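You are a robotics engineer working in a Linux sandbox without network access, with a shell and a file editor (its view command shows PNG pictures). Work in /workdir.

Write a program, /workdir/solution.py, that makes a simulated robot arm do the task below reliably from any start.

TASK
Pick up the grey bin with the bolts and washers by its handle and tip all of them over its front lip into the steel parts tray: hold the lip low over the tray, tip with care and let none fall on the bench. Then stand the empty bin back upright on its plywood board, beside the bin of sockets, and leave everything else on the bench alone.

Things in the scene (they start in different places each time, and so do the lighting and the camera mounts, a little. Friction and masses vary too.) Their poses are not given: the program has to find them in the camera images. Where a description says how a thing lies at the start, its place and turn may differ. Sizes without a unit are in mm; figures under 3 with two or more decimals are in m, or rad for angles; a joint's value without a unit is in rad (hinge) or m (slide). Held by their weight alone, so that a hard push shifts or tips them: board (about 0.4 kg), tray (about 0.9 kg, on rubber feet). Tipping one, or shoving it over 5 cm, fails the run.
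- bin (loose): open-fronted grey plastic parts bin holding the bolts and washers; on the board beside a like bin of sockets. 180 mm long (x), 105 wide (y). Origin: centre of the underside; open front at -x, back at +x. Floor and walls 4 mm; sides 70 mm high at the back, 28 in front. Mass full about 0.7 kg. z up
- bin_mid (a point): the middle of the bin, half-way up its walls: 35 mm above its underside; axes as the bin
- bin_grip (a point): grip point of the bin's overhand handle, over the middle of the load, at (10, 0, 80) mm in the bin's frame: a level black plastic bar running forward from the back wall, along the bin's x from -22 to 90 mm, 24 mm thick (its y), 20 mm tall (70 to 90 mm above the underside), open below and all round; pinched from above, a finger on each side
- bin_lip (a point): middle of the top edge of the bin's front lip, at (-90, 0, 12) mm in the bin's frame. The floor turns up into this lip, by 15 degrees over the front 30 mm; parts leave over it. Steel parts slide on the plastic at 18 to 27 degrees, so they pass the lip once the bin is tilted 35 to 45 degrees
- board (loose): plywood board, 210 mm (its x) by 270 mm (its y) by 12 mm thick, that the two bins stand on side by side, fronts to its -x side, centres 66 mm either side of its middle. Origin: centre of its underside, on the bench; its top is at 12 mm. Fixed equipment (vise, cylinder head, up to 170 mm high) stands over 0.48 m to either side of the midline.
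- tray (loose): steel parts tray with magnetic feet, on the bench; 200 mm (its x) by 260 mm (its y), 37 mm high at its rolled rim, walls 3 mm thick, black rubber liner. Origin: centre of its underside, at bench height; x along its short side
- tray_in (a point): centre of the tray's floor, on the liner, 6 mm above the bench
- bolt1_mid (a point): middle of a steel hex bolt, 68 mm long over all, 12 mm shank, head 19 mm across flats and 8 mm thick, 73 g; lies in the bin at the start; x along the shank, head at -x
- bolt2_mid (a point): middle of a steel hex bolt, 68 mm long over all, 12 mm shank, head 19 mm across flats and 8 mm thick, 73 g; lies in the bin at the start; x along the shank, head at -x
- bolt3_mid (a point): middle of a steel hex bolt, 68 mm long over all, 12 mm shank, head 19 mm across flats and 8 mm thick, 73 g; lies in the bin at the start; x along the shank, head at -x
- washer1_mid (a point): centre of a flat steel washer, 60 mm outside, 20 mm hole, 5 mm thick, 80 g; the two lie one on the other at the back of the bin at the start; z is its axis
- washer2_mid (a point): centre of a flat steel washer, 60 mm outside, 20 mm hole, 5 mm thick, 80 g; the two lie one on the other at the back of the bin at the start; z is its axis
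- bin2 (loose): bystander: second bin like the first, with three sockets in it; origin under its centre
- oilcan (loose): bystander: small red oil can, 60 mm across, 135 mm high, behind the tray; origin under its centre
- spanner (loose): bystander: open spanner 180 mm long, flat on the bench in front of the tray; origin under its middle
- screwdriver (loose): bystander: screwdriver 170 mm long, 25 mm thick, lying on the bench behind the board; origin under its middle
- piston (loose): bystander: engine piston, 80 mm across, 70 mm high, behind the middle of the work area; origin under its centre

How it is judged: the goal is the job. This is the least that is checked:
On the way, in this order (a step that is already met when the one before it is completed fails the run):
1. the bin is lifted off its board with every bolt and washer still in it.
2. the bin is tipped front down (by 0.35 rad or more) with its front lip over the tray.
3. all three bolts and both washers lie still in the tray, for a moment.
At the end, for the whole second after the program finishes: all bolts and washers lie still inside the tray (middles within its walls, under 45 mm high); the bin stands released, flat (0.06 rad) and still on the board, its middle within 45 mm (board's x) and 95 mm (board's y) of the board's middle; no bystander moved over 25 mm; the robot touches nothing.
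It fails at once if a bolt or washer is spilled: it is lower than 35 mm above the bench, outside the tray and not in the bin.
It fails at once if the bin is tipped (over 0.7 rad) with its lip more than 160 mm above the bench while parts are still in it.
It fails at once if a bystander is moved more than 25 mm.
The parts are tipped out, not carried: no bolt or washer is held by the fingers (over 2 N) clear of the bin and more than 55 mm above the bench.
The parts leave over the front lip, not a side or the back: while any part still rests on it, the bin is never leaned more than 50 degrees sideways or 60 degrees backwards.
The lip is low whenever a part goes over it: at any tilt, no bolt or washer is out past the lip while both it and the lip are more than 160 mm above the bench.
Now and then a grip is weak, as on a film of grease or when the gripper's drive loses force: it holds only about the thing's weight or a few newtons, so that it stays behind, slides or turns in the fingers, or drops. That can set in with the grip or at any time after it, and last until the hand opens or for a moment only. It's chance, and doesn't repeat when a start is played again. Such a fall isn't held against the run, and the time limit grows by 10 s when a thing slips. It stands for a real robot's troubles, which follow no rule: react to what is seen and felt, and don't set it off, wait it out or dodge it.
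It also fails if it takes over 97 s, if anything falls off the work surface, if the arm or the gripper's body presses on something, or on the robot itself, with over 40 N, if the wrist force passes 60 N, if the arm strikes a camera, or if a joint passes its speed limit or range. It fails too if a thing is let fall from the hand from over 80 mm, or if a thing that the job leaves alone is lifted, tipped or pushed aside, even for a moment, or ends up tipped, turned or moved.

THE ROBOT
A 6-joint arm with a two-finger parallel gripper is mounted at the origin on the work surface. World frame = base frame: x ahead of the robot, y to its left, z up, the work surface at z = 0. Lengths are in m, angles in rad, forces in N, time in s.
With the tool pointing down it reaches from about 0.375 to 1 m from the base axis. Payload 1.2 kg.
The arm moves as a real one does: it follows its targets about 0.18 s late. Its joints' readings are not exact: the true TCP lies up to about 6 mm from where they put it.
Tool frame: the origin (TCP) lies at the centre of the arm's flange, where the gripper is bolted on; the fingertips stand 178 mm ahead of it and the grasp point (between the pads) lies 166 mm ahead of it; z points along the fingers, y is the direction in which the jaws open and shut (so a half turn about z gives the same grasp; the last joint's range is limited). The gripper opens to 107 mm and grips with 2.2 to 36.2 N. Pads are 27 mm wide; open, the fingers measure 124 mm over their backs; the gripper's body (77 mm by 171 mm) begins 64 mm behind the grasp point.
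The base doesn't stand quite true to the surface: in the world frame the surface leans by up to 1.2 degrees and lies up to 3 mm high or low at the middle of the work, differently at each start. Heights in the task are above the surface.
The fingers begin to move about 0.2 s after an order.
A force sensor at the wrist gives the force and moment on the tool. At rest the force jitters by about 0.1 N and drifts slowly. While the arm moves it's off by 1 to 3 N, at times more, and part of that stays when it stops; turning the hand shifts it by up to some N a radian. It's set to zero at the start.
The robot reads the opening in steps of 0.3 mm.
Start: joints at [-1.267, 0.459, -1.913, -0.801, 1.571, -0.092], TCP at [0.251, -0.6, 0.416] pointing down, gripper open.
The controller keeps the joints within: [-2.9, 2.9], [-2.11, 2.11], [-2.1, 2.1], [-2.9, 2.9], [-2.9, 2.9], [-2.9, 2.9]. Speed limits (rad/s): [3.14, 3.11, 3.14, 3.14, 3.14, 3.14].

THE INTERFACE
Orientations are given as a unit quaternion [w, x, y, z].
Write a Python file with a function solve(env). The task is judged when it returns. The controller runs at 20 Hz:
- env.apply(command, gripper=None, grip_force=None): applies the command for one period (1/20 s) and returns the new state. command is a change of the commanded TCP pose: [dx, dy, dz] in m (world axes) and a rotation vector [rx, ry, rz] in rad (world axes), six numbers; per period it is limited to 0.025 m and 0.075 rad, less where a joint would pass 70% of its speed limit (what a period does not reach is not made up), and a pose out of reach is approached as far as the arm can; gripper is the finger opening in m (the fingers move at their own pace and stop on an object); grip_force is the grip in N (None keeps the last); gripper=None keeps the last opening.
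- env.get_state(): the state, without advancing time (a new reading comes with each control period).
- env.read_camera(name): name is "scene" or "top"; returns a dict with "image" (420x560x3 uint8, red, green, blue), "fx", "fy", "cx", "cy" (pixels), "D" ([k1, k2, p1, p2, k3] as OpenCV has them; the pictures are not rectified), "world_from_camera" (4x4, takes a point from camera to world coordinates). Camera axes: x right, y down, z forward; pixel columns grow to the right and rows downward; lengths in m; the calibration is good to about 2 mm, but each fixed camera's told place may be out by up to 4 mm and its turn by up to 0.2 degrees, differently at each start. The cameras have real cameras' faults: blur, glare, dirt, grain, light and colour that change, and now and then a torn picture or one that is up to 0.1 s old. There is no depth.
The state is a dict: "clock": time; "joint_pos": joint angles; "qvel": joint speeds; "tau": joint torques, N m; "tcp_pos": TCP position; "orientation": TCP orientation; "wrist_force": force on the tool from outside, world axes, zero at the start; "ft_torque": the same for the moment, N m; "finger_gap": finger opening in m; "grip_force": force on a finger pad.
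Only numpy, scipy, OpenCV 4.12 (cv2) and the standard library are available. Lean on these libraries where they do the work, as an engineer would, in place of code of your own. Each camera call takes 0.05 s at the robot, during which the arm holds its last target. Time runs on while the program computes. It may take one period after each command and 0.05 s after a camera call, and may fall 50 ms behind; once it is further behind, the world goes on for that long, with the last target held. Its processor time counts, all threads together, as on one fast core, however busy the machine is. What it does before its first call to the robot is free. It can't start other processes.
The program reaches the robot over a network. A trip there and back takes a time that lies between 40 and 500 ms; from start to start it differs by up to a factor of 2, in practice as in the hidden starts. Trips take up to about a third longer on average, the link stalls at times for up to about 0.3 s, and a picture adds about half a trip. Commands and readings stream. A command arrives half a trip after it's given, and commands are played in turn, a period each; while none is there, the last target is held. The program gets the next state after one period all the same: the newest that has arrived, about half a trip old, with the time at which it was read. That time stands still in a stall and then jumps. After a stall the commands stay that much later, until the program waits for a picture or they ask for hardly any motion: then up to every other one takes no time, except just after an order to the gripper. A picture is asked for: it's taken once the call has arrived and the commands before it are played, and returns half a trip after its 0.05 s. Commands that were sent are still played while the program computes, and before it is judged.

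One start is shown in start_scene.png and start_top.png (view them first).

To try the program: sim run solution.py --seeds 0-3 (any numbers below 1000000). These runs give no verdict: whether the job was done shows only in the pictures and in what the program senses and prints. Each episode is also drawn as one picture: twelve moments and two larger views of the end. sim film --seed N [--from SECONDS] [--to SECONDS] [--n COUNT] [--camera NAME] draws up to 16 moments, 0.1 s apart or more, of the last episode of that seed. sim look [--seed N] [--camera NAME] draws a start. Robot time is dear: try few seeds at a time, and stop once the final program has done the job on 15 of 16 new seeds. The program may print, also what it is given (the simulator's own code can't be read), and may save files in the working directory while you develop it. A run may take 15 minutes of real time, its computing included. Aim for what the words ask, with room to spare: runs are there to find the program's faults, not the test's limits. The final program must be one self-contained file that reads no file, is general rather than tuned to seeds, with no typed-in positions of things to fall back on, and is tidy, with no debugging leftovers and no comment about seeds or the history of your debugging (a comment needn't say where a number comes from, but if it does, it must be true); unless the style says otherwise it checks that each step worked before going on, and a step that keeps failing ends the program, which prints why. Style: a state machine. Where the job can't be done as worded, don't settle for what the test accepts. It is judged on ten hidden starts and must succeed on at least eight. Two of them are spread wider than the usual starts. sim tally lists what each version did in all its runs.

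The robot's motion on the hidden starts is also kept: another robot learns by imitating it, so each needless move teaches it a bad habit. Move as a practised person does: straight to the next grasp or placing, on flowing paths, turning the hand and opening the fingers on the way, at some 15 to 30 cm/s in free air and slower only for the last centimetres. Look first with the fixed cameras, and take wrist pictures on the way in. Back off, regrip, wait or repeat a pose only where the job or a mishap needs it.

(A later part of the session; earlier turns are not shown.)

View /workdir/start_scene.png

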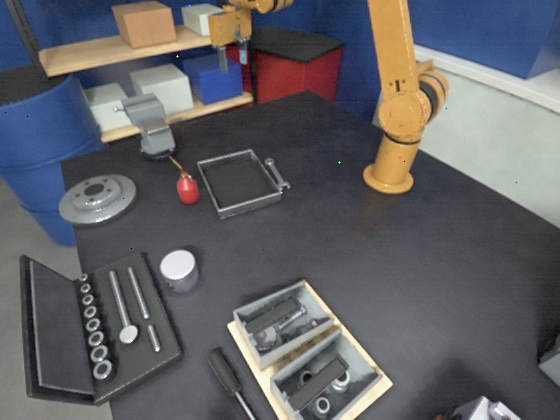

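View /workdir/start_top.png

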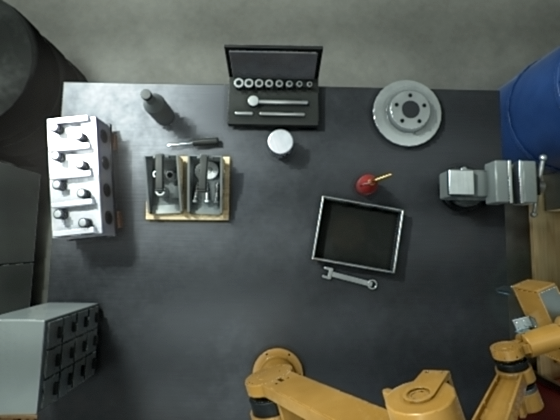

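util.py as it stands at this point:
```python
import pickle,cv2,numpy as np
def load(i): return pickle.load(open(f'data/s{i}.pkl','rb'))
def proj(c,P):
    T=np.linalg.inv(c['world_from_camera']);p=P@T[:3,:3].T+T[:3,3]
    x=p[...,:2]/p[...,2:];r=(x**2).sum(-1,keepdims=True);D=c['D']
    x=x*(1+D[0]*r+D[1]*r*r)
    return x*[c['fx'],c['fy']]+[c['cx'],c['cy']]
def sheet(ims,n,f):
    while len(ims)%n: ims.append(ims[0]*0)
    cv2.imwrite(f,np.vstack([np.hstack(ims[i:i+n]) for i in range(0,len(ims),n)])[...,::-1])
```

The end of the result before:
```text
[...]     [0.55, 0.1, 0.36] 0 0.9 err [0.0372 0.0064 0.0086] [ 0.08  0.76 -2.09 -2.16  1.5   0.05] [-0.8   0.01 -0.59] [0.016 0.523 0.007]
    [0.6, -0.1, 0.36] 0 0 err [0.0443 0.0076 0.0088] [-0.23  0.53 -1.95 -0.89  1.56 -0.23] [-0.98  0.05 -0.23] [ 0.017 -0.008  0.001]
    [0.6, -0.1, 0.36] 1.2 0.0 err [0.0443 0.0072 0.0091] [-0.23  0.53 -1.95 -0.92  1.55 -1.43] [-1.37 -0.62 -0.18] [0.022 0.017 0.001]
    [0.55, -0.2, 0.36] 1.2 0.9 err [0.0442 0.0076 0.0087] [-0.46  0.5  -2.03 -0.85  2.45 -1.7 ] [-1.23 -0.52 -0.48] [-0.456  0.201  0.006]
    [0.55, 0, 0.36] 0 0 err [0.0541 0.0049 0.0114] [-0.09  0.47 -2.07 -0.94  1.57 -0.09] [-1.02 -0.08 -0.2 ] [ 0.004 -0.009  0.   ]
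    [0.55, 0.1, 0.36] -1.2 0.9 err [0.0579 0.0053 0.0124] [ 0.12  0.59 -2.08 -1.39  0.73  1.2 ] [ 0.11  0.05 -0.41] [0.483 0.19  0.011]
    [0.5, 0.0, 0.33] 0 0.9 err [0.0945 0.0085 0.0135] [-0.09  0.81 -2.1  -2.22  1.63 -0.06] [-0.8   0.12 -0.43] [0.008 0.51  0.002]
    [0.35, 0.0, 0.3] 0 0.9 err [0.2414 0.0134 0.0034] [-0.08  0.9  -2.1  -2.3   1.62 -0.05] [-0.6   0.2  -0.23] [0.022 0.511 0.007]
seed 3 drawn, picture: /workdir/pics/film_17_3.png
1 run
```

```bash
cd /workdir; cat > fit.py <<'E'
import pickle,numpy as np
from scipy.optimize import least_squares
from scipy.spatial.transform import Rotation as R
log,pics=pickle.load(open('data/kin.pkl','rb'))
q=np.array([l['joint_pos'] for l in log]);P=np.array([l['tcp_pos'] for l in log]);O=R.from_quat([l['orientation'] for l in log],scalar_first=True)
import itertools
base=R.from_matrix([[1,0,0],[0,-1,0],[0,0,-1]])
best=[]
def rots(q,s):
    R1=R.from_euler('z',q[:,:1]);R2=R1*R.from_euler('y',s[0]*q[:,1:2]);R3=R2*R.from_euler('y',s[1]*q[:,2:3]);R4=R3*R.from_euler('y',s[2]*q[:,3:4]+s[5])
    R5=R4*R.from_euler('z',s[3]*q[:,4:5]);R6=R5*R.from_euler(s[6],s[4]*q[:,5:6]);return R1,R2,R3,R4,R5,R6
for s in itertools.product([1,-1],[1,-1],[1,-1],[1,-1],[1,-1],[0],'xy'):
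    E=rots(q,s)[-1].inv()*O;best.append(((E*E.mean().inv()).magnitude().max(),s))
best.sort();print(best[:3]);s=best[0][1]
Rs=rots(q,s);print((Rs[-1].inv()*O).mean().as_matrix().round(3))
A=np.concatenate([r.as_matrix() for r in Rs],2).reshape(-1,18)
x=np.linalg.lstsq(A,P.ravel(),rcond=1e-4)[0];print(x.reshape(6,3).round(4),abs(A@x-P.ravel()).max())
E
python3 fit.py
```

View /workdir/pics/film_17_3.png

```text
[(np.float64(7.364386412590295e-16), (1, -1, 1, 1, -1, 0, 'y')), (np.float64(1.0041171136005786), (-1, 1, -1, 1, 1, 0, 'y')), (np.float64(1.1711721832283033), (1, 1, 1, -1, -1, 0, 'y'))]
[[ 0. -1.  0.]
 [ 0.  0. -1.]
 [ 1.  0.  0.]]
[[ 0.      0.015   0.2636]
 [-0.      0.015   0.5184]
 [-0.      0.015   0.3791]
 [-0.      0.015   0.0769]
 [-0.     -0.0201  0.0769]
 [ 0.     -0.0201  0.    ]] 1.0547118733938987e-15
```

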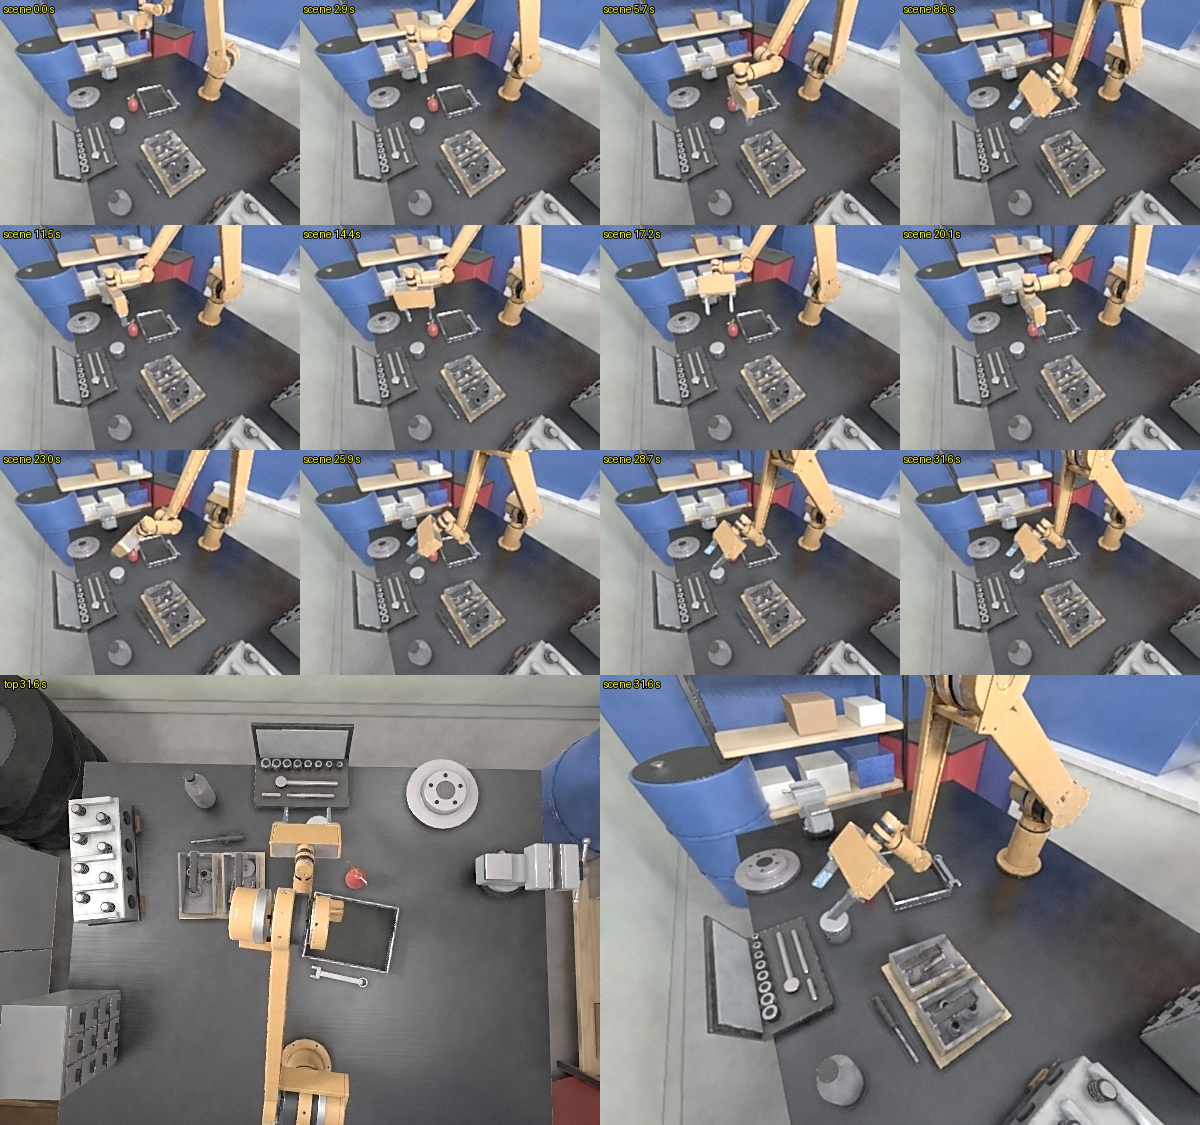

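```bash
cd /workdir; echo "x=x.reshape(6,3);print(x[:4,1].sum(),x[0,2],x[1,2],x[2,2],x[3,2]+x[4,2],x[4,1]+x[5,1])" >> fit.py; python3 fit.py | tail -1
cat > kin2.py <<'E'
import numpy as np, pickle
from scipy.spatial.transform import Rotation as R
M=R.from_matrix([[0,-1,0],[0,0,-1],[1,0,0]])
def fk(q):
    R1=R.from_euler('z',q[0]);R2=R1*R.from_euler('y',q[1]);R3=R2*R.from_euler('y',-q[2]);R4=R3*R.from_euler('y',q[3]);R5=R4*R.from_euler('z',q[4])
    return R1.apply([0,.06,.2636])+R2.apply([0,0,.5184])+R3.apply([0,0,.3791])+R4.apply([0,0,.1538])+R5.apply([0,-.0402,0]), R5*R.from_euler('y',-q[5])*M
def solve(env):
    s=env.get_state(); q0=s['joint_pos'].copy();log=[]
    q1=np.array([-.3,.72,-1.3,0,-np.pi/2,0]);q1[3]=1.5*np.pi-q1[1]+q1[2]
    q1[5]=q0[5]+.3
    p,r=fk(q0);n=90
    for i in range(1,n+20):
        u=min(i/n,1);u=(u*u*(3-2*u)+u)/2
        q=q0+(q1-q0)*u;pn,rn=fk(q);pn[2]+=.06*np.sin(np.pi*u)
        w=(rn*r.inv()).as_rotvec()
        s=env.apply(np.r_[pn-p,w]);p,r=pn,rn
        if i%5==0:print(i,s['clock'],round(np.linalg.norm(w),3),q.round(2),s['joint_pos'].round(2),s['wrist_force'].round(2),s['ft_torque'].round(2))
    print(p,s['tcp_pos']-p,(R.from_quat(s['orientation'],scalar_first=True)*r.inv()).as_rotvec())
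E
sim run kin2.py --seeds 3 --film
```

```text
0.059960000000000194 0.2635800000000004 0.518399999999999 0.3791499999999996 0.15378999999999962 -0.040189999999999906
seed 3: ran (6.81 s)
  peaks (forces smoothed over 0.04 s; joint_speed as a share of its limit): {'wrist_N': 0.48, 'joint_speed': 0.35}
  printed:
    5 0.2083 0.032 [-1.24  0.47 -1.89 -0.69  1.47 -0.08] [-1.26  0.46 -1.91 -0.79  1.56 -0.09] [-0.37  0.04  0.38] [-0.01  0.   -0.01]
    10 0.4583 0.04 [-1.2   0.48 -1.87 -0.55  1.34 -0.07] [-1.24  0.46 -1.89 -0.68  1.47 -0.08] [-0.3  -0.84 -0.16] [-0.04 -0.09 -0.01]
    15 0.7 0.047 [-1.15  0.49 -1.84 -0.38  1.19 -0.06] [-1.2   0.46 -1.86 -0.53  1.36 -0.07] [ 0.13  0.13 -0.1 ] [-0.08 -0.17  0.  ]
    20 0.9583 0.053 [-1.1   0.5  -1.81 -0.19  1.02 -0.04] [-1.16  0.46 -1.82 -0.34  1.21 -0.06] [-0.16  0.11 -0.4 ] [-0.11 -0.3  -0.01]
    25 1.2083 0.059 [-1.04  0.52 -1.77  0.01  0.84 -0.02] [-1.1   0.46 -1.78 -0.14  1.04 -0.04] [-0.23 -0.08 -0.71] [-0.11 -0.41 -0.01]
    30 1.4583 0.063 [-0.98  0.54 -1.73  0.23  0.64 -0.  ] [-1.05  0.47 -1.73  0.09  0.85 -0.03] [ 0.37  0.05 -0.32] [-0.07 -0.52 -0.  ]
    35 1.7083 0.066 [-0.92  0.55 -1.69  0.47  0.43  0.02] [-0.99  0.48 -1.68  0.32  0.66 -0.01] [0.04 0.16 0.3 ] [ 0.03 -0.59 -0.01]
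    40 1.9583 0.069 [-0.85  0.57 -1.65  0.7   0.22  0.04] [-0.92  0.49 -1.63  0.57  0.45  0.01] [-0.21 -0.71 -0.21] [ 0.15 -0.61 -0.01]
    45 2.2083 0.069 [-0.78  0.59 -1.61  0.95  0.    0.06] [-0.86  0.5  -1.59  0.81  0.24  0.03] [-1.03 -0.03 -0.04] [ 0.3  -0.55 -0.  ]
    50 2.4583 0.069 [-0.72  0.61 -1.56  1.19 -0.22  0.08] [-0.79  0.52 -1.55  1.04  0.02  0.04] [-1.9  -0.04  1.35] [ 0.44 -0.43 -0.02]
    55 2.7083 0.067 [-0.65  0.63 -1.52  1.43 -0.43  0.1 ] [-0.72  0.55 -1.5   1.29 -0.2   0.07] [-0.9  -0.5  -0.22] [ 0.57 -0.29 -0.  ]
    60 2.9583 0.064 [-0.59  0.64 -1.48  1.66 -0.64  0.12] [-0.66  0.57 -1.46  1.52 -0.41  0.1 ] [-0.94 -1.   -0.08] [ 0.62 -0.15  0.01]
    65 3.2 0.06 [-0.53  0.66 -1.44  1.88 -0.84  0.14] [-0.6   0.59 -1.43  1.73 -0.61  0.12] [-1.37 -1.16  0.22] [ 0.62 -0.02  0.02]
    70 3.4583 0.054 [-0.47  0.67 -1.41  2.08 -1.02  0.16] [-0.53  0.62 -1.4   1.94 -0.82  0.14] [-1.59 -0.9   0.13] [0.55 0.08 0.  ]
    75 3.7083 0.048 [-0.42  0.69 -1.37  2.27 -1.19  0.17] [-0.47  0.64 -1.37  2.13 -1.01  0.15] [-0.48 -0.87  0.41] [0.46 0.14 0.  ]
    80 3.9583 0.041 [-0.37  0.7  -1.34  2.44 -1.34  0.19] [-0.42  0.66 -1.35  2.3  -1.18  0.17] [-0.76 -1.73  0.56] [0.33 0.14 0.02]
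    85 4.2083 0.034 [-0.33  0.71 -1.32  2.58 -1.47  0.2 ] [-0.38  0.69 -1.33  2.45 -1.33  0.18] [ 0.63 -1.1  -0.04] [0.21 0.11 0.01]
    90 4.4583 0.026 [-0.3   0.72 -1.3   2.69 -1.57  0.21] [-0.34  0.7  -1.31  2.58 -1.46  0.2 ] [-0.93 -1.26  0.39] [0.11 0.07 0.02]
    95 4.7083 0.0 [-0.3   0.72 -1.3   2.69 -1.57  0.21] [-0.31  0.72 -1.3   2.67 -1.55  0.21] [-0.29 -0.81 -0.04] [0.05 0.03 0.01]
    100 4.95 0.0 [-0.3   0.72 -1.3   2.69 -1.57  0.21] [-0.3   0.72 -1.3   2.69 -1.57  0.21] [-0.94 -1.37 -0.14] [0.   0.03 0.01]
    105 5.2083 0.0 [-0.3   0.72 -1.3   2.69 -1.57  0.21] [-0.3   0.72 -1.3   2.69 -1.57  0.21] [-0.75 -1.51 -0.31] [-0.01  0.03  0.01]
    [ 0.52359689 -0.0991624   0.44851254] [-1.55727655e-05 -2.56646900e-04  7.30330017e-05] [-2.28508969e-04 -2.84974130e-05 -3.35162119e-04]
seed 3 drawn, picture: /workdir/pics/film_18_3.png
1 run
```

View /workdir/pics/film_18_3.png

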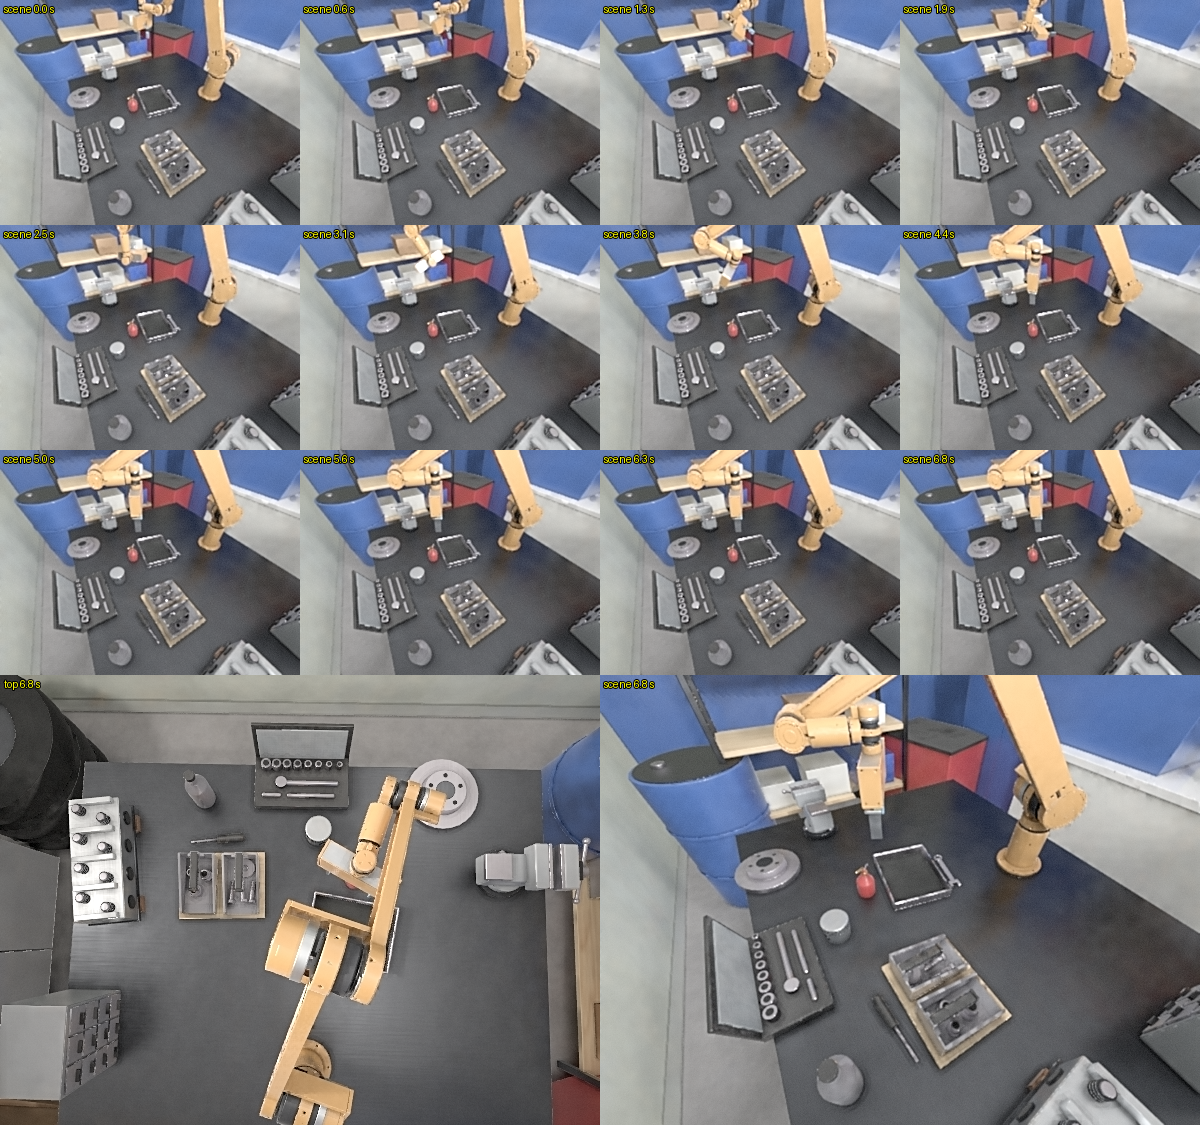

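```bash
cd /workdir; cat > vis.py <<'E'
import cv2
import numpy as np
from scipy.optimize import minimize
from scipy.spatial.transform import Rotation

cv2.setNumThreads(1)
BOARD = (0.105, 0.135, 0.012)
TRAY = (0.100, 0.130, 0.037)

def rot_z(a):
    c, s = np.cos(a), np.sin(a)
    return np.array([[c, -s, 0], [s, c, 0], [0, 0, 1.0]])

class View:
    def __init__(self, shots):
        shot = shots[-1]
        self.focal = np.array([shot["fx"], shot["fy"]])
        self.centre = np.array([shot["cx"], shot["cy"]])
        self.distortion = shot["D"]
        self.axes = shot["world_from_camera"][:3, :3]
        self.place = shot["world_from_camera"][:3, 3].copy()
        rgb = np.mean([cv2.GaussianBlur(s["image"].astype(np.float32), (0, 0), 0.6) for s in shots], axis=0)
        self.rgb = rgb
        self.grey = np.log(rgb.mean(2) + 25)
        self.yellow = np.log((rgb[..., 0] + rgb[..., 1]) / 2 + 25) - np.log(rgb[..., 2] + 25)

    def project(self, points):
        p = (points - self.place) @ self.axes
        xy = p[..., :2] / p[..., 2:]
        r2 = (xy * xy).sum(-1, keepdims=True)
        k1, k2 = self.distortion[:2]
        return xy * (1 + r2 * (k1 + r2 * k2)) * self.focal + self.centre

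    def sample(self, image, pixels):
        flat = pixels.reshape(-1, pixels.shape[-2], 2).astype(np.float32)
        return cv2.remap(image, flat, None, cv2.INTER_LINEAR, borderMode=cv2.BORDER_REPLICATE).reshape(pixels.shape[:-1]+image.shape[2:])

CELL=0.005
def bench_grid(z):
    x, y = np.meshgrid(np.arange(0.15, 0.95, CELL), np.arange(-0.65, 0.65, CELL), indexing="ij")
    return np.dstack([x, y, np.full_like(x, z)])

def ring_kernel(size, yaw, bands):
    u = np.arange(-38, 39) * CELL
    x, y = np.meshgrid(u, u, indexing="ij")
    c, s = np.cos(yaw), np.sin(yaw)
    outside = np.maximum(abs(c * x + s * y) - size[0], abs(c * y - s * x) - size[1])
    kernel = np.zeros_like(x)
    for lo, hi, weight in bands:
        band = (outside > lo) & (outside <= hi)
        kernel += weight * band / band.sum()
    return kernel.astype(np.float32)

def search(feature, grid, size, bands):
    best = (-np.inf,)
    for yaw in np.radians(np.arange(-48, 49, 4)):
        score = cv2.filter2D(feature, -1, ring_kernel(size, yaw, bands), borderType=cv2.BORDER_CONSTANT)
        i = np.unravel_index(score.argmax(), score.shape)
        if score[i] > best[0]:
            best = (score[i], np.r_[grid[i][:2], 0, yaw])
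    return best

def tophat(image, n):
    return cv2.morphologyEx(image, cv2.MORPH_TOPHAT, np.ones((n, n), np.uint8))

def coarse_board(views):
    grid = bench_grid(BOARD[2])
    f=0
    for v in views:
        px=v.project(grid)
        f=f+np.tanh(tophat(cv2.GaussianBlur(v.sample(v.yellow,px),(0,0),.8),11)/.15)*np.tanh(tophat(v.sample(v.grey,px),11)/.3)
    return search(f/2,grid,BOARD,[(-.014,0,1),(.006,.025,-1)]),f/2

def coarse_tray(views):
    grid = bench_grid(TRAY[2])
    f=0
    for v in views:
        f=f+np.tanh(tophat(v.sample(v.grey,v.project(grid)),5)/.4)
    return search(f/2,grid,TRAY,[(-.008,0.003,1),(.008,.025,-.4),(-1,-.02,-1)]),f/2
E
cat > t1.py <<'E'
from util import *;from vis import *;import time
ims=[]
for i in range(16):
    d=load(i);V=[View(d[n][:2]) for n in('top','scene')];t=time.time()
    b,f=coarse_board(V);tr,g=coarse_tray(V);print(i,round(b[0],2),b[1].round(3),round(tr[0],2),tr[1].round(3),round(time.time()-t,2))
    im=(np.dstack([f,g,g])*255).astype(np.uint8)
    for p in(b[1],tr[1]):cv2.circle(im,(int((p[1]+.65)/CELL),int((p[0]-.15)/CELL)),3,(0,255,0),-1)
    ims.append(cv2.resize(im[::-1,::-1],None,fx=1.6,fy=1.6))
sheet(ims,4,'pics/a.png')
E
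python3 t1.py
```

View /workdir/pics/a.png

```text
0 0.34 [ 0.5   -0.31   0.    -0.209] 0.37 [0.555 0.21  0.    0.14 ] 0.11
1 0.42 [0.535 0.285 0.    0.14 ] 0.44 [ 0.43 -0.18  0.   -0.07] 0.11
2 0.41 [ 0.49  -0.235  0.    -0.14 ] 0.51 [ 0.54   0.27   0.    -0.209] 0.12
3 0.46 [0.545 0.275 0.    0.07 ] 0.49 [ 0.41 -0.13  0.   -0.14] 0.12
4 0.42 [ 0.495 -0.145  0.    -0.14 ] 0.54 [ 0.495  0.3    0.    -0.14 ] 0.11
5 0.42 [ 0.6   -0.225  0.    -0.14 ] 0.52 [0.44  0.115 0.    0.07 ] 0.12
6 0.38 [ 0.53  -0.145  0.    -0.07 ] 0.59 [ 0.585  0.255  0.    -0.07 ] 0.11
7 0.46 [ 0.525  0.29   0.    -0.14 ] 0.54 [ 0.44  -0.195  0.     0.14 ] 0.11
8 0.39 [ 0.5  -0.28  0.    0.14] 0.62 [ 0.5    0.155  0.    -0.07 ] 0.11
9 0.2 [0.54 0.29 0.   0.14] 0.52 [ 0.575 -0.275  0.     0.209] 0.11
10 0.39 [ 0.51  -0.235  0.    -0.14 ] 0.47 [0.445 0.15  0.    0.14 ] 0.11
11 0.37 [ 0.53   0.105  0.    -0.07 ] 0.44 [ 0.465 -0.26   0.     0.209] 0.11
12 0.5 [ 0.505  0.185  0.    -0.14 ] 0.66 [ 0.525 -0.19   0.    -0.209] 0.11
13 0.36 [ 0.475 -0.3    0.     0.209] 0.42 [0.43  0.295 0.    0.07 ] 0.11
14 0.33 [0.545 0.29  0.    0.209] 0.56 [ 0.57 -0.2   0.   -0.14] 0.12
15 0.42 [ 0.56 -0.17  0.    0.  ] 0.53 [ 0.53   0.29   0.    -0.209] 0.11
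```

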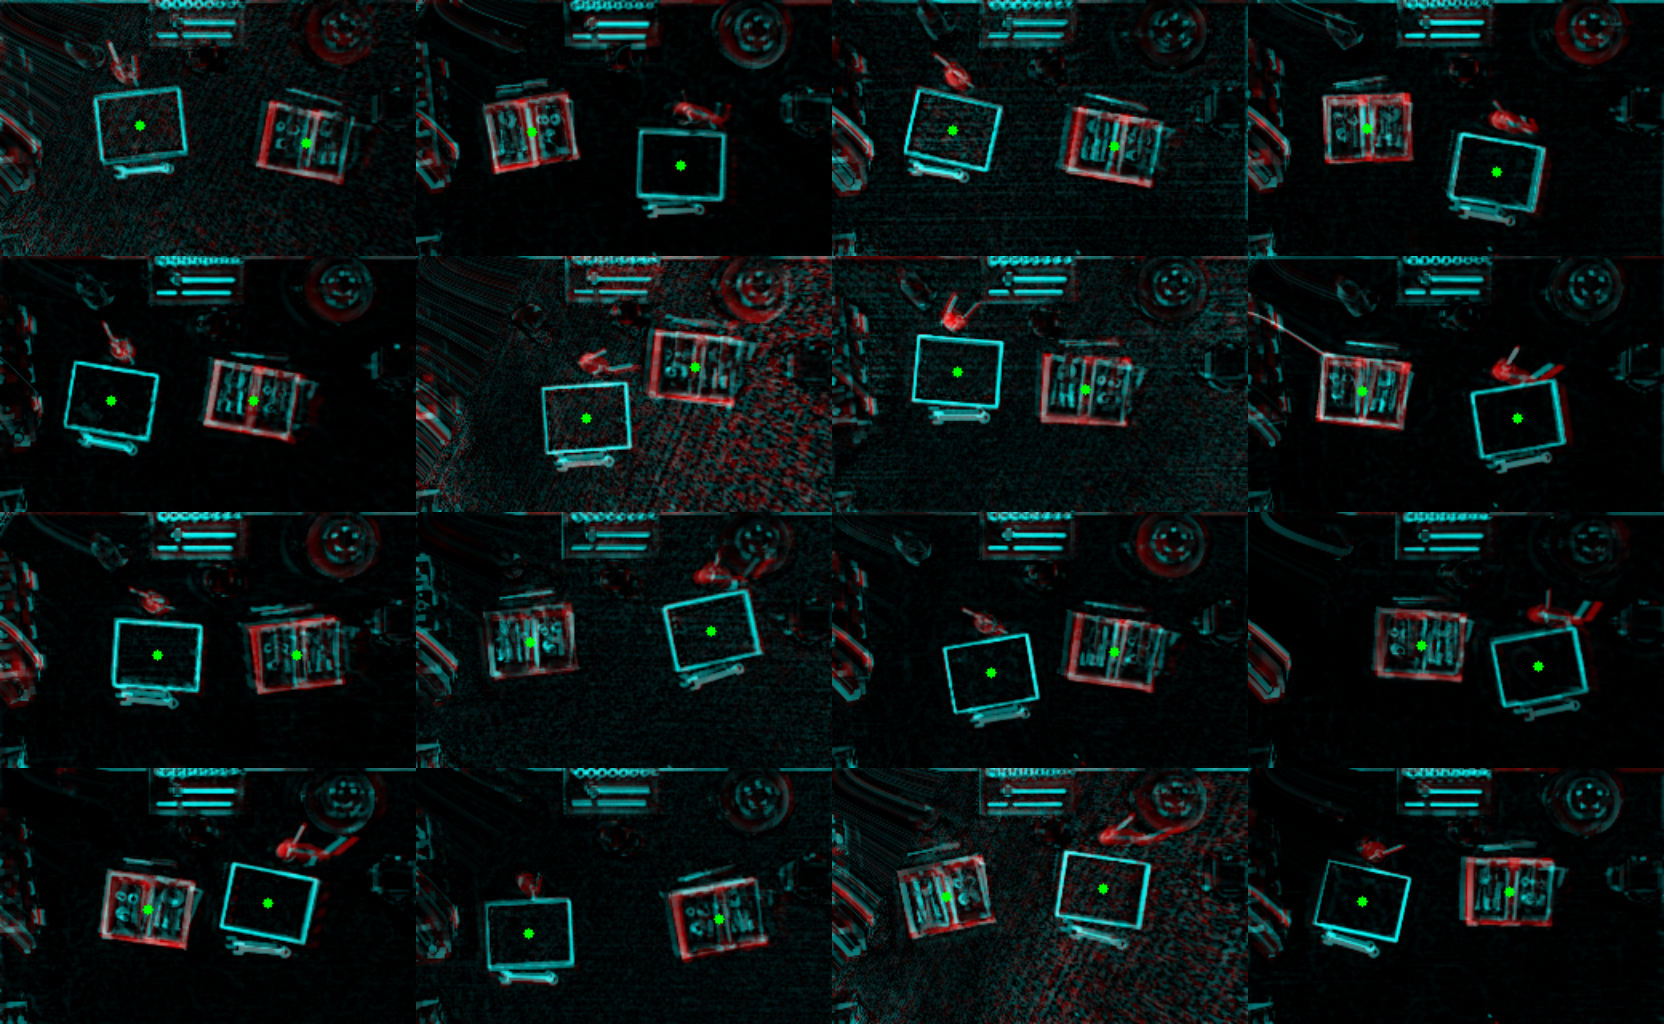

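```bash
cd /workdir; cat >> vis.py <<'E'

class EdgeModel:
    """edges: (start, end, side, kind, weight)"""
    def __init__(self, edges, spacing=0.012):
        rows = []
        for start, end, side, kind, weight in edges:
            start, end = np.array(start) / 1000, np.array(end) / 1000
            length = np.linalg.norm(end - start)
            n = max(2, round(length / spacing))
            for u in (np.arange(n) + 0.5) / n:
                rows.append((start + u * (end - start), (end - start) / length, side, kind, weight))
        self.points, self.along, self.side, self.kind, self.weight = (np.array(c) for c in zip(*rows))
        self.weight = self.weight / self.weight.sum()
        self.edges=edges

    def score(self, view, places, axes, reach):
        turn = axes.transpose(0, 2, 1)
        points = self.points @ turn + places[:, None]
        px = view.project(points)
        along, side = self.along @ turn, self.side @ turn
        t = view.project(points + 0.002 * along) - px
        normal = t[..., ::-1] * [-1, 1] / np.linalg.norm(t, axis=-1, keepdims=True)
        normal *= np.sign(((view.project(points + 0.002 * side) - px) * normal).sum(-1, keepdims=True) + 1e-9)
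        image = view.blurred(reach)
        a, b, c = (view.sample(image, px + k * reach * normal) for k in (1, 0, -1))
        response = np.where(self.kind == "line", 1.5*(b - (a + c) / 2), np.where(self.kind == "step", a - c, abs(a - c)*.6))
        return np.tanh(response / 0.35) @ self.weight

def _blurred(self, reach):
    d=self.__dict__.setdefault('cache',{})
    if reach not in d: d[reach]=cv2.GaussianBlur(self.grey,(0,0),max(.3,.5*(reach-1)))
    return d[reach]
View.blurred=_blurred

def outline(hx, hy, z, kind):
    return [e for s in (-1, 1) for e in (((s * hx, -hy, z), (s * hx, hy, z), (-s, 0, 0), kind, 1), ((-hx, s * hy, z), (hx, s * hy, z), (0, -s, 0), kind, 1))]
def bin_edges():
    e=[((88,-50,70),(88,50,70),(1,0,0),"line",1),((-90,-48,12),(-90,48,12),(1,0,0),"any",1),
       ((-22,-12,90),(-22,12,90),(-1,0,0),"step",1.5)]
    for s in (-1,1):
        e+=[((88,s*50.5,70),(KNEE,s*50.5,70),(0,s,0),"line",1),((KNEE,s*50.5,70),(-90,s*50.5,28),(0,s,0),"line",1),
            ((-22,s*12,90),(85,s*12,90),(0,s,0),"step",1)]
    return e
KNEE=80
BOARD_MODEL=EdgeModel(outline(105,135,9,"step"))
TRAY_MODEL=EdgeModel(outline(99,129,35,"line"))
def axes_of(poses):
    return Rotation.from_euler("ZYX", poses[:, 3:6]).as_matrix()
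def fit(model, views, pose, spread, rounds=(3,3,2,2,1.5,1.5,1.5), count=120, prior=0.02):
    rng = np.random.default_rng(0)
    start, spread = np.array(pose, float), np.array(spread, float)
    mean, sigma = start, spread
    for reach in rounds:
        poses = mean + sigma * rng.standard_normal((count, 6))
        poses[0]=mean
        score = np.mean([model.score(v, poses[:, :3], axes_of(poses), reach) for v in views], axis=0)
        cost = prior * (((poses - start) / (spread + 1e-9)) ** 2).sum(1)/2 - score
        elite = poses[np.argsort(cost)[:count // 10]]
        mean, sigma = elite.mean(0), 0.7 * elite.std(0) + 0.3 * sigma
    return mean, score[0]
E
cat > t2.py <<'E'
from util import *;from vis import *;import time,sys
def draw(v,items,c,w,size=560):
    cx=v.project(c);k=size/w
    M=np.array([[k,0,size/2-k*cx[0]],[0,k,size/2-k*cx[1]]])
    im=cv2.warpAffine(v.rgb.astype(np.uint8),M,(size,size),flags=cv2.INTER_CUBIC)
    for m,p in items:
        px=v.project(m.points@axes_of(p[None])[0].T+p[:3])*k+M[:,2]
        for q in px:cv2.circle(im,tuple(int(round(a)) for a in q),1,(255,0,0),-1)
    return im
if __name__=='__main__':
  BIN=EdgeModel(bin_edges(),.008)
  ims=[]
  for i in range(16):
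    d=load(i);V=[View(d[n][:2]) for n in('top','scene')]
    b=np.r_[coarse_board(V)[0][1],0,0];tr=np.r_[coarse_tray(V)[0][1],0,0];t=time.time()
    S=[.006,.006,0,.04,0,0]
    bs=[fit(BOARD_MODEL,[v],b,S) for v in V];ts=[fit(TRAY_MODEL,[v],tr,S) for v in V]
    print(i,'board',(bs[0][0]-bs[1][0])[[0,1,3]].round(3),round(bs[0][1],2),round(bs[1][1],2),'tray',(ts[0][0]-ts[1][0])[[0,1,3]].round(3),round(ts[0][1],2),round(ts[1][1],2),round(time.time()-t,2))
    for v,(p,_) in zip(V,bs):
        it=[(BOARD_MODEL,p)]
        for s in(-1,1):
            n=p.copy();n[:3]+=rot_z(p[3])@[0,s*.066,.012]
            f,sc=fit(BIN,[v],n,[.005,.004,0,.04,0,0]);it.append((BIN,f))
            print('    ',(rot_z(-p[3])@(f-n)[:3])[:2].round(3),round(f[3]-n[3],3),round(sc,2),end='')
        if i in(1,3,7,9,4,12):ims.append(draw(v,it,p[:3]+[0,0,.03],110 if v is V[0] or i==4 else 170))
    print()
  sheet(ims,4,'pics/a.png')
E
python3 t2.py
```

View /workdir/pics/a.png

```text
0 board [ 0.008 -0.004 -0.011] 0.78 0.72 tray [ 0.01   0.006 -0.009] 0.74 0.63 0.06
     [0.003 0.003] 0.029 0.47     [-0.004  0.001] 0.028 0.4     [ 0.003 -0.002] 0.031 0.1     [-0.004 -0.002] 0.005 0.17
1 board [-0.004  0.01  -0.009] 0.68 0.7 tray [-0.005  0.007 -0.001] 0.91 0.64 0.07
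     [-0.003 -0.001] -0.037 0.26     [ 0.001 -0.004] -0.021 0.31     [-0.005  0.004] -0.025 0.28     [-0.005  0.   ] -0.01 0.21
2 board [ 0.003 -0.013 -0.012] 0.9 0.74 tray [ 0.008 -0.002 -0.008] 0.9 0.81 0.06
     [-0.002  0.   ] 0.037 0.45     [-0.003 -0.001] -0.017 0.51     [0.003 0.002] 0.03 0.21     [ 0.002 -0.003] -0.031 0.24
3 board [-0.001  0.     0.012] 0.74 0.75 tray [-0.003 -0.006  0.001] 0.89 0.74 0.06
     [-0.005 -0.004] -0.026 0.38     [ 0.001 -0.002] -0.036 0.37     [-0.007  0.002] -0.005 0.38     [-0.005  0.001] -0.033 0.33
4 board [0.006 0.001 0.002] 0.9 0.69 tray [ 0.006  0.004 -0.003] 0.87 0.57 0.06
     [-0.002  0.002] 0.02 0.28     [-0.     0.004] -0.008 0.44     [ 0.    -0.005] 0.036 0.11     [ 0.004 -0.005] -0.026 0.19
5 board [-0.002 -0.008  0.004] 0.75 0.85 tray [ 0.     0.004 -0.014] 0.9 0.88 0.06
     [-0.003  0.   ] 0.012 0.28     [-0.006  0.001] 0.024 0.18     [ 0.004 -0.003] 0.021 0.22     [-0.008 -0.003] 0.023 0.2
6 board [-0.002 -0.005 -0.022] 0.93 0.75 tray [-0.002  0.001 -0.005] 0.96 0.71 0.06
     [-0.001  0.   ] -0.025 0.48     [0.001 0.003] -0.03 0.56     [-0.007 -0.002] -0.018 0.24     [-0.002  0.001] -0.02 0.15
7 board [ 0.008 -0.    -0.01 ] 0.71 0.69 tray [ 0.005 -0.004 -0.002] 0.93 0.6 0.07
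     [-0.    -0.003] -0.021 0.4     [-0.001 -0.002] 0.038 0.28     [-0.01  -0.001] 0.014 0.21     [-0.002 -0.003] 0.033 0.2
8 board [-0.002 -0.008  0.007] 0.83 0.75 tray [-0.003 -0.002  0.004] 0.93 0.75 0.06
     [ 0.001 -0.001] -0.049 0.4     [0.001 0.001] -0.043 0.44     [-0.006 -0.001] -0.008 0.12     [-0.004 -0.001] -0.016 0.29
9 board [ 0.007 -0.     0.008] 0.45 0.66 tray [ 0.006 -0.003 -0.   ] 0.9 0.75 0.06
     [-0.002 -0.003] -0.028 0.27     [-0.001 -0.003] -0.062 0.19     [-0.001 -0.001] -0.018 0.28     [ 0.002 -0.   ] -0.045 0.49
10 board [ 0.001 -0.01  -0.009] 0.82 0.72 tray [ 0.002  0.    -0.009] 0.88 0.7 0.06
     [0.002 0.003] -0.033 0.49     [-0.001  0.003] 0.008 0.45     [ 0.003 -0.001] -0.002 0.21     [ 0.003 -0.002] -0.006 0.2
11 board [-0.003 -0.002  0.005] 0.62 0.82 tray [-0.004 -0.002  0.   ] 0.74 0.67 0.06
     [-0.001 -0.   ] -0.009 0.29     [-0.002 -0.003] 0.009 0.12     [0.001 0.001] -0.032 0.23     [-0.006 -0.   ] 0.006 0.17
12 board [0.    0.001 0.015] 0.85 0.76 tray [0.    0.004 0.003] 0.95 0.76 0.06
     [-0.    -0.003] -0.037 0.43     [-0.001 -0.002] -0.021 0.34     [ 0.002 -0.003] -0.035 0.2     [-0.005 -0.001] 0.001 0.22
13 board [ 0.01  -0.006 -0.003] 0.75 0.77 tray [0.01  0.006 0.   ] 0.81 0.79 0.06
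     [0.004 0.002] 0.019 0.36     [0.004 0.001] -0.041 0.28     [-0.001 -0.002] 0.009 0.11     [-0.002 -0.002] -0.012 0.24
14 board [-0.002  0.004 -0.003] 0.38 0.73 tray [-0.002 -0.001  0.001] 0.92 0.81 0.06
     [-0.002 -0.004] 0.015 0.33     [-0.005 -0.004] 0.031 0.3     [-0.001 -0.001] 0.009 0.31     [-0.006 -0.001] 0.03 0.54
15 board [ 0.    -0.009 -0.   ] 0.9 0.8 tray [ 0.     0.004 -0.003] 0.87 0.85 0.06
     [-0.004 -0.   ] -0.03 0.39     [-0.005  0.   ] -0.003 0.41     [-0.003 -0.   ] -0.008 0.23     [-0.005 -0.004] 0.001 0.21
```

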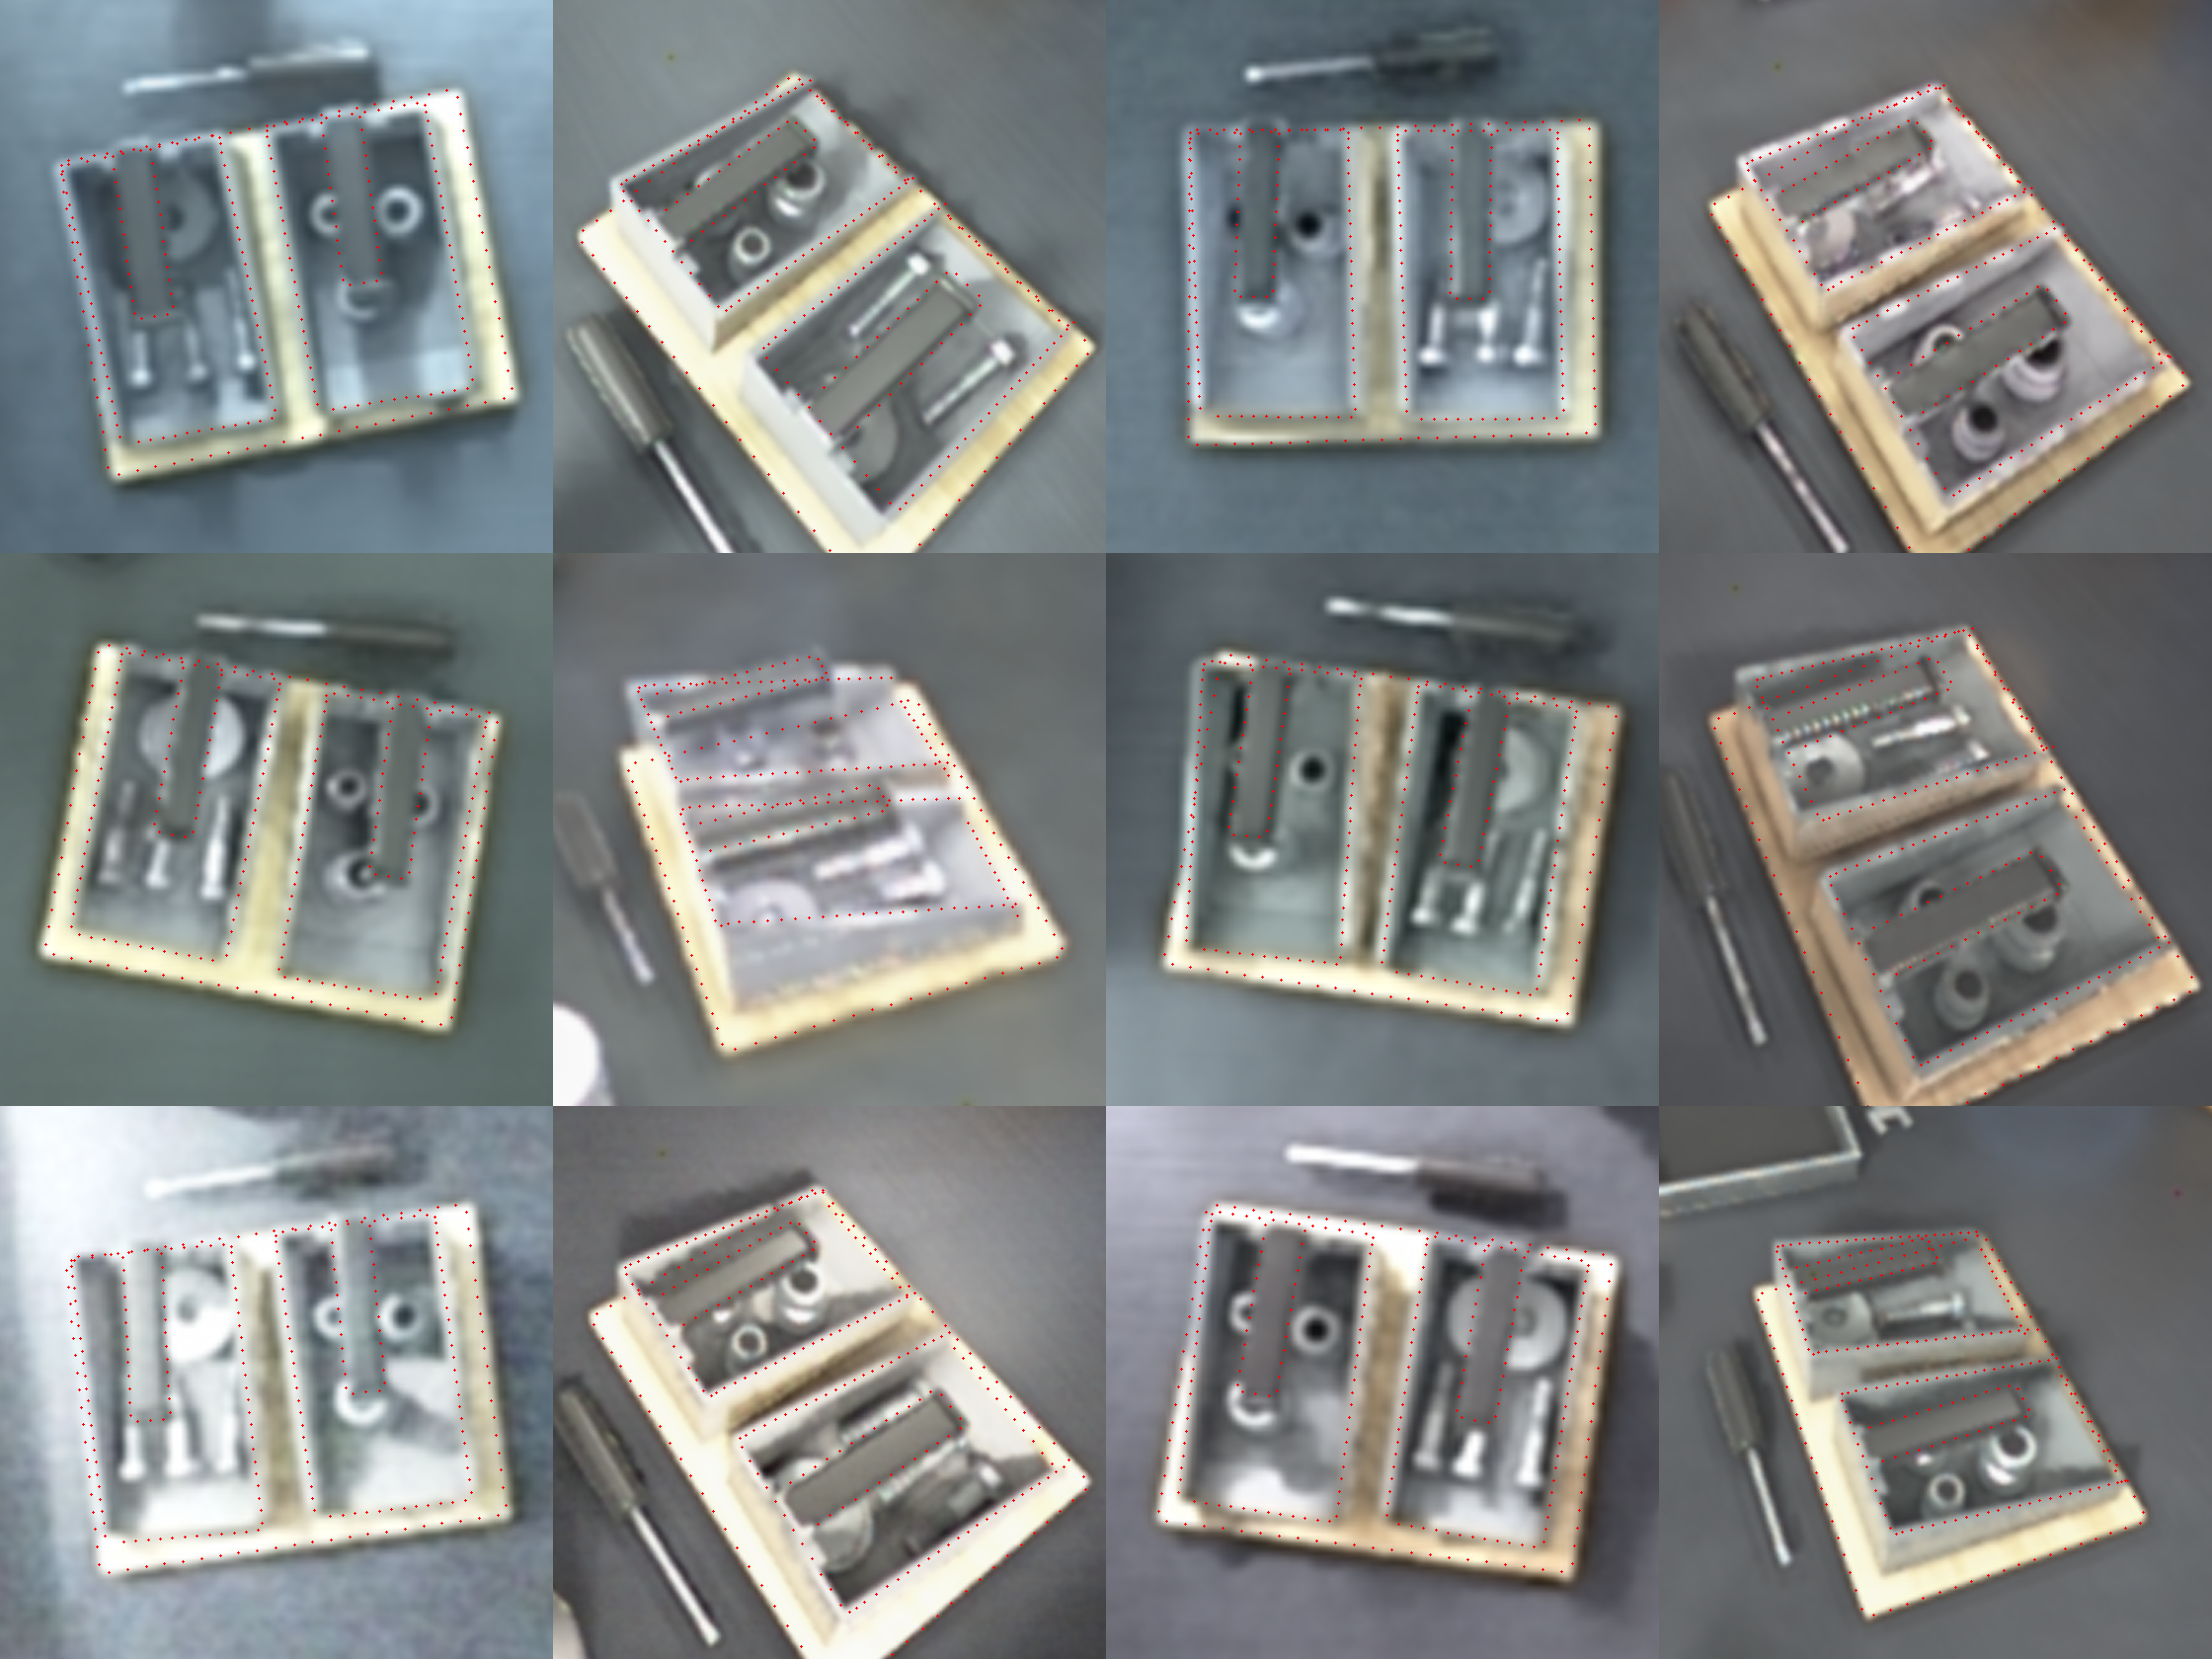

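```bash
cd /workdir; cat > t3.py <<'E'
from util import *;from vis import *
BIN=EdgeModel(bin_edges(),.008)
truth=[-1,1,1,-1,1,-1,1,-1,-1,1,1,-1,-1,-1,1,1]
ims=[];out=[]
for i in range(16):
    d=load(i);V=[View(d[n][:2]) for n in('top','scene')]
    b=np.r_[coarse_board(V)[0][1],0,0]
    row=[]
    for v in V:
        p,_=fit(BOARD_MODEL,[v],b,[.006,.006,0,.04,0,0])
        for s in(truth[i],-truth[i]):
            n=p.copy();n[:3]+=rot_z(p[3])@[0,s*.066,.012]
            f,sc=fit(BIN,[v],n,[.004,.003,0,.03,0,0])
            x,y=np.meshgrid(np.arange(.09,-.0901,-.002),np.arange(.056,-.0561,-.002),indexing='ij')
            P=np.dstack([x,y,x*0+.014])@rot_z(f[3]).T+f[:3]
            row.append(v.sample(v.rgb,v.project(P)))
    out.append(row);ims.append(cv2.resize(np.hstack(row).astype(np.uint8),None,fx=2,fy=2))
m=np.array(out).mean(0);ims.append(cv2.resize(np.hstack(m).astype(np.uint8),None,fx=2,fy=2))
sheet(ims,4,'pics/a.png');np.save('data/rect.npy',out)
E
python3 t3.py
```

View /workdir/pics/a.png

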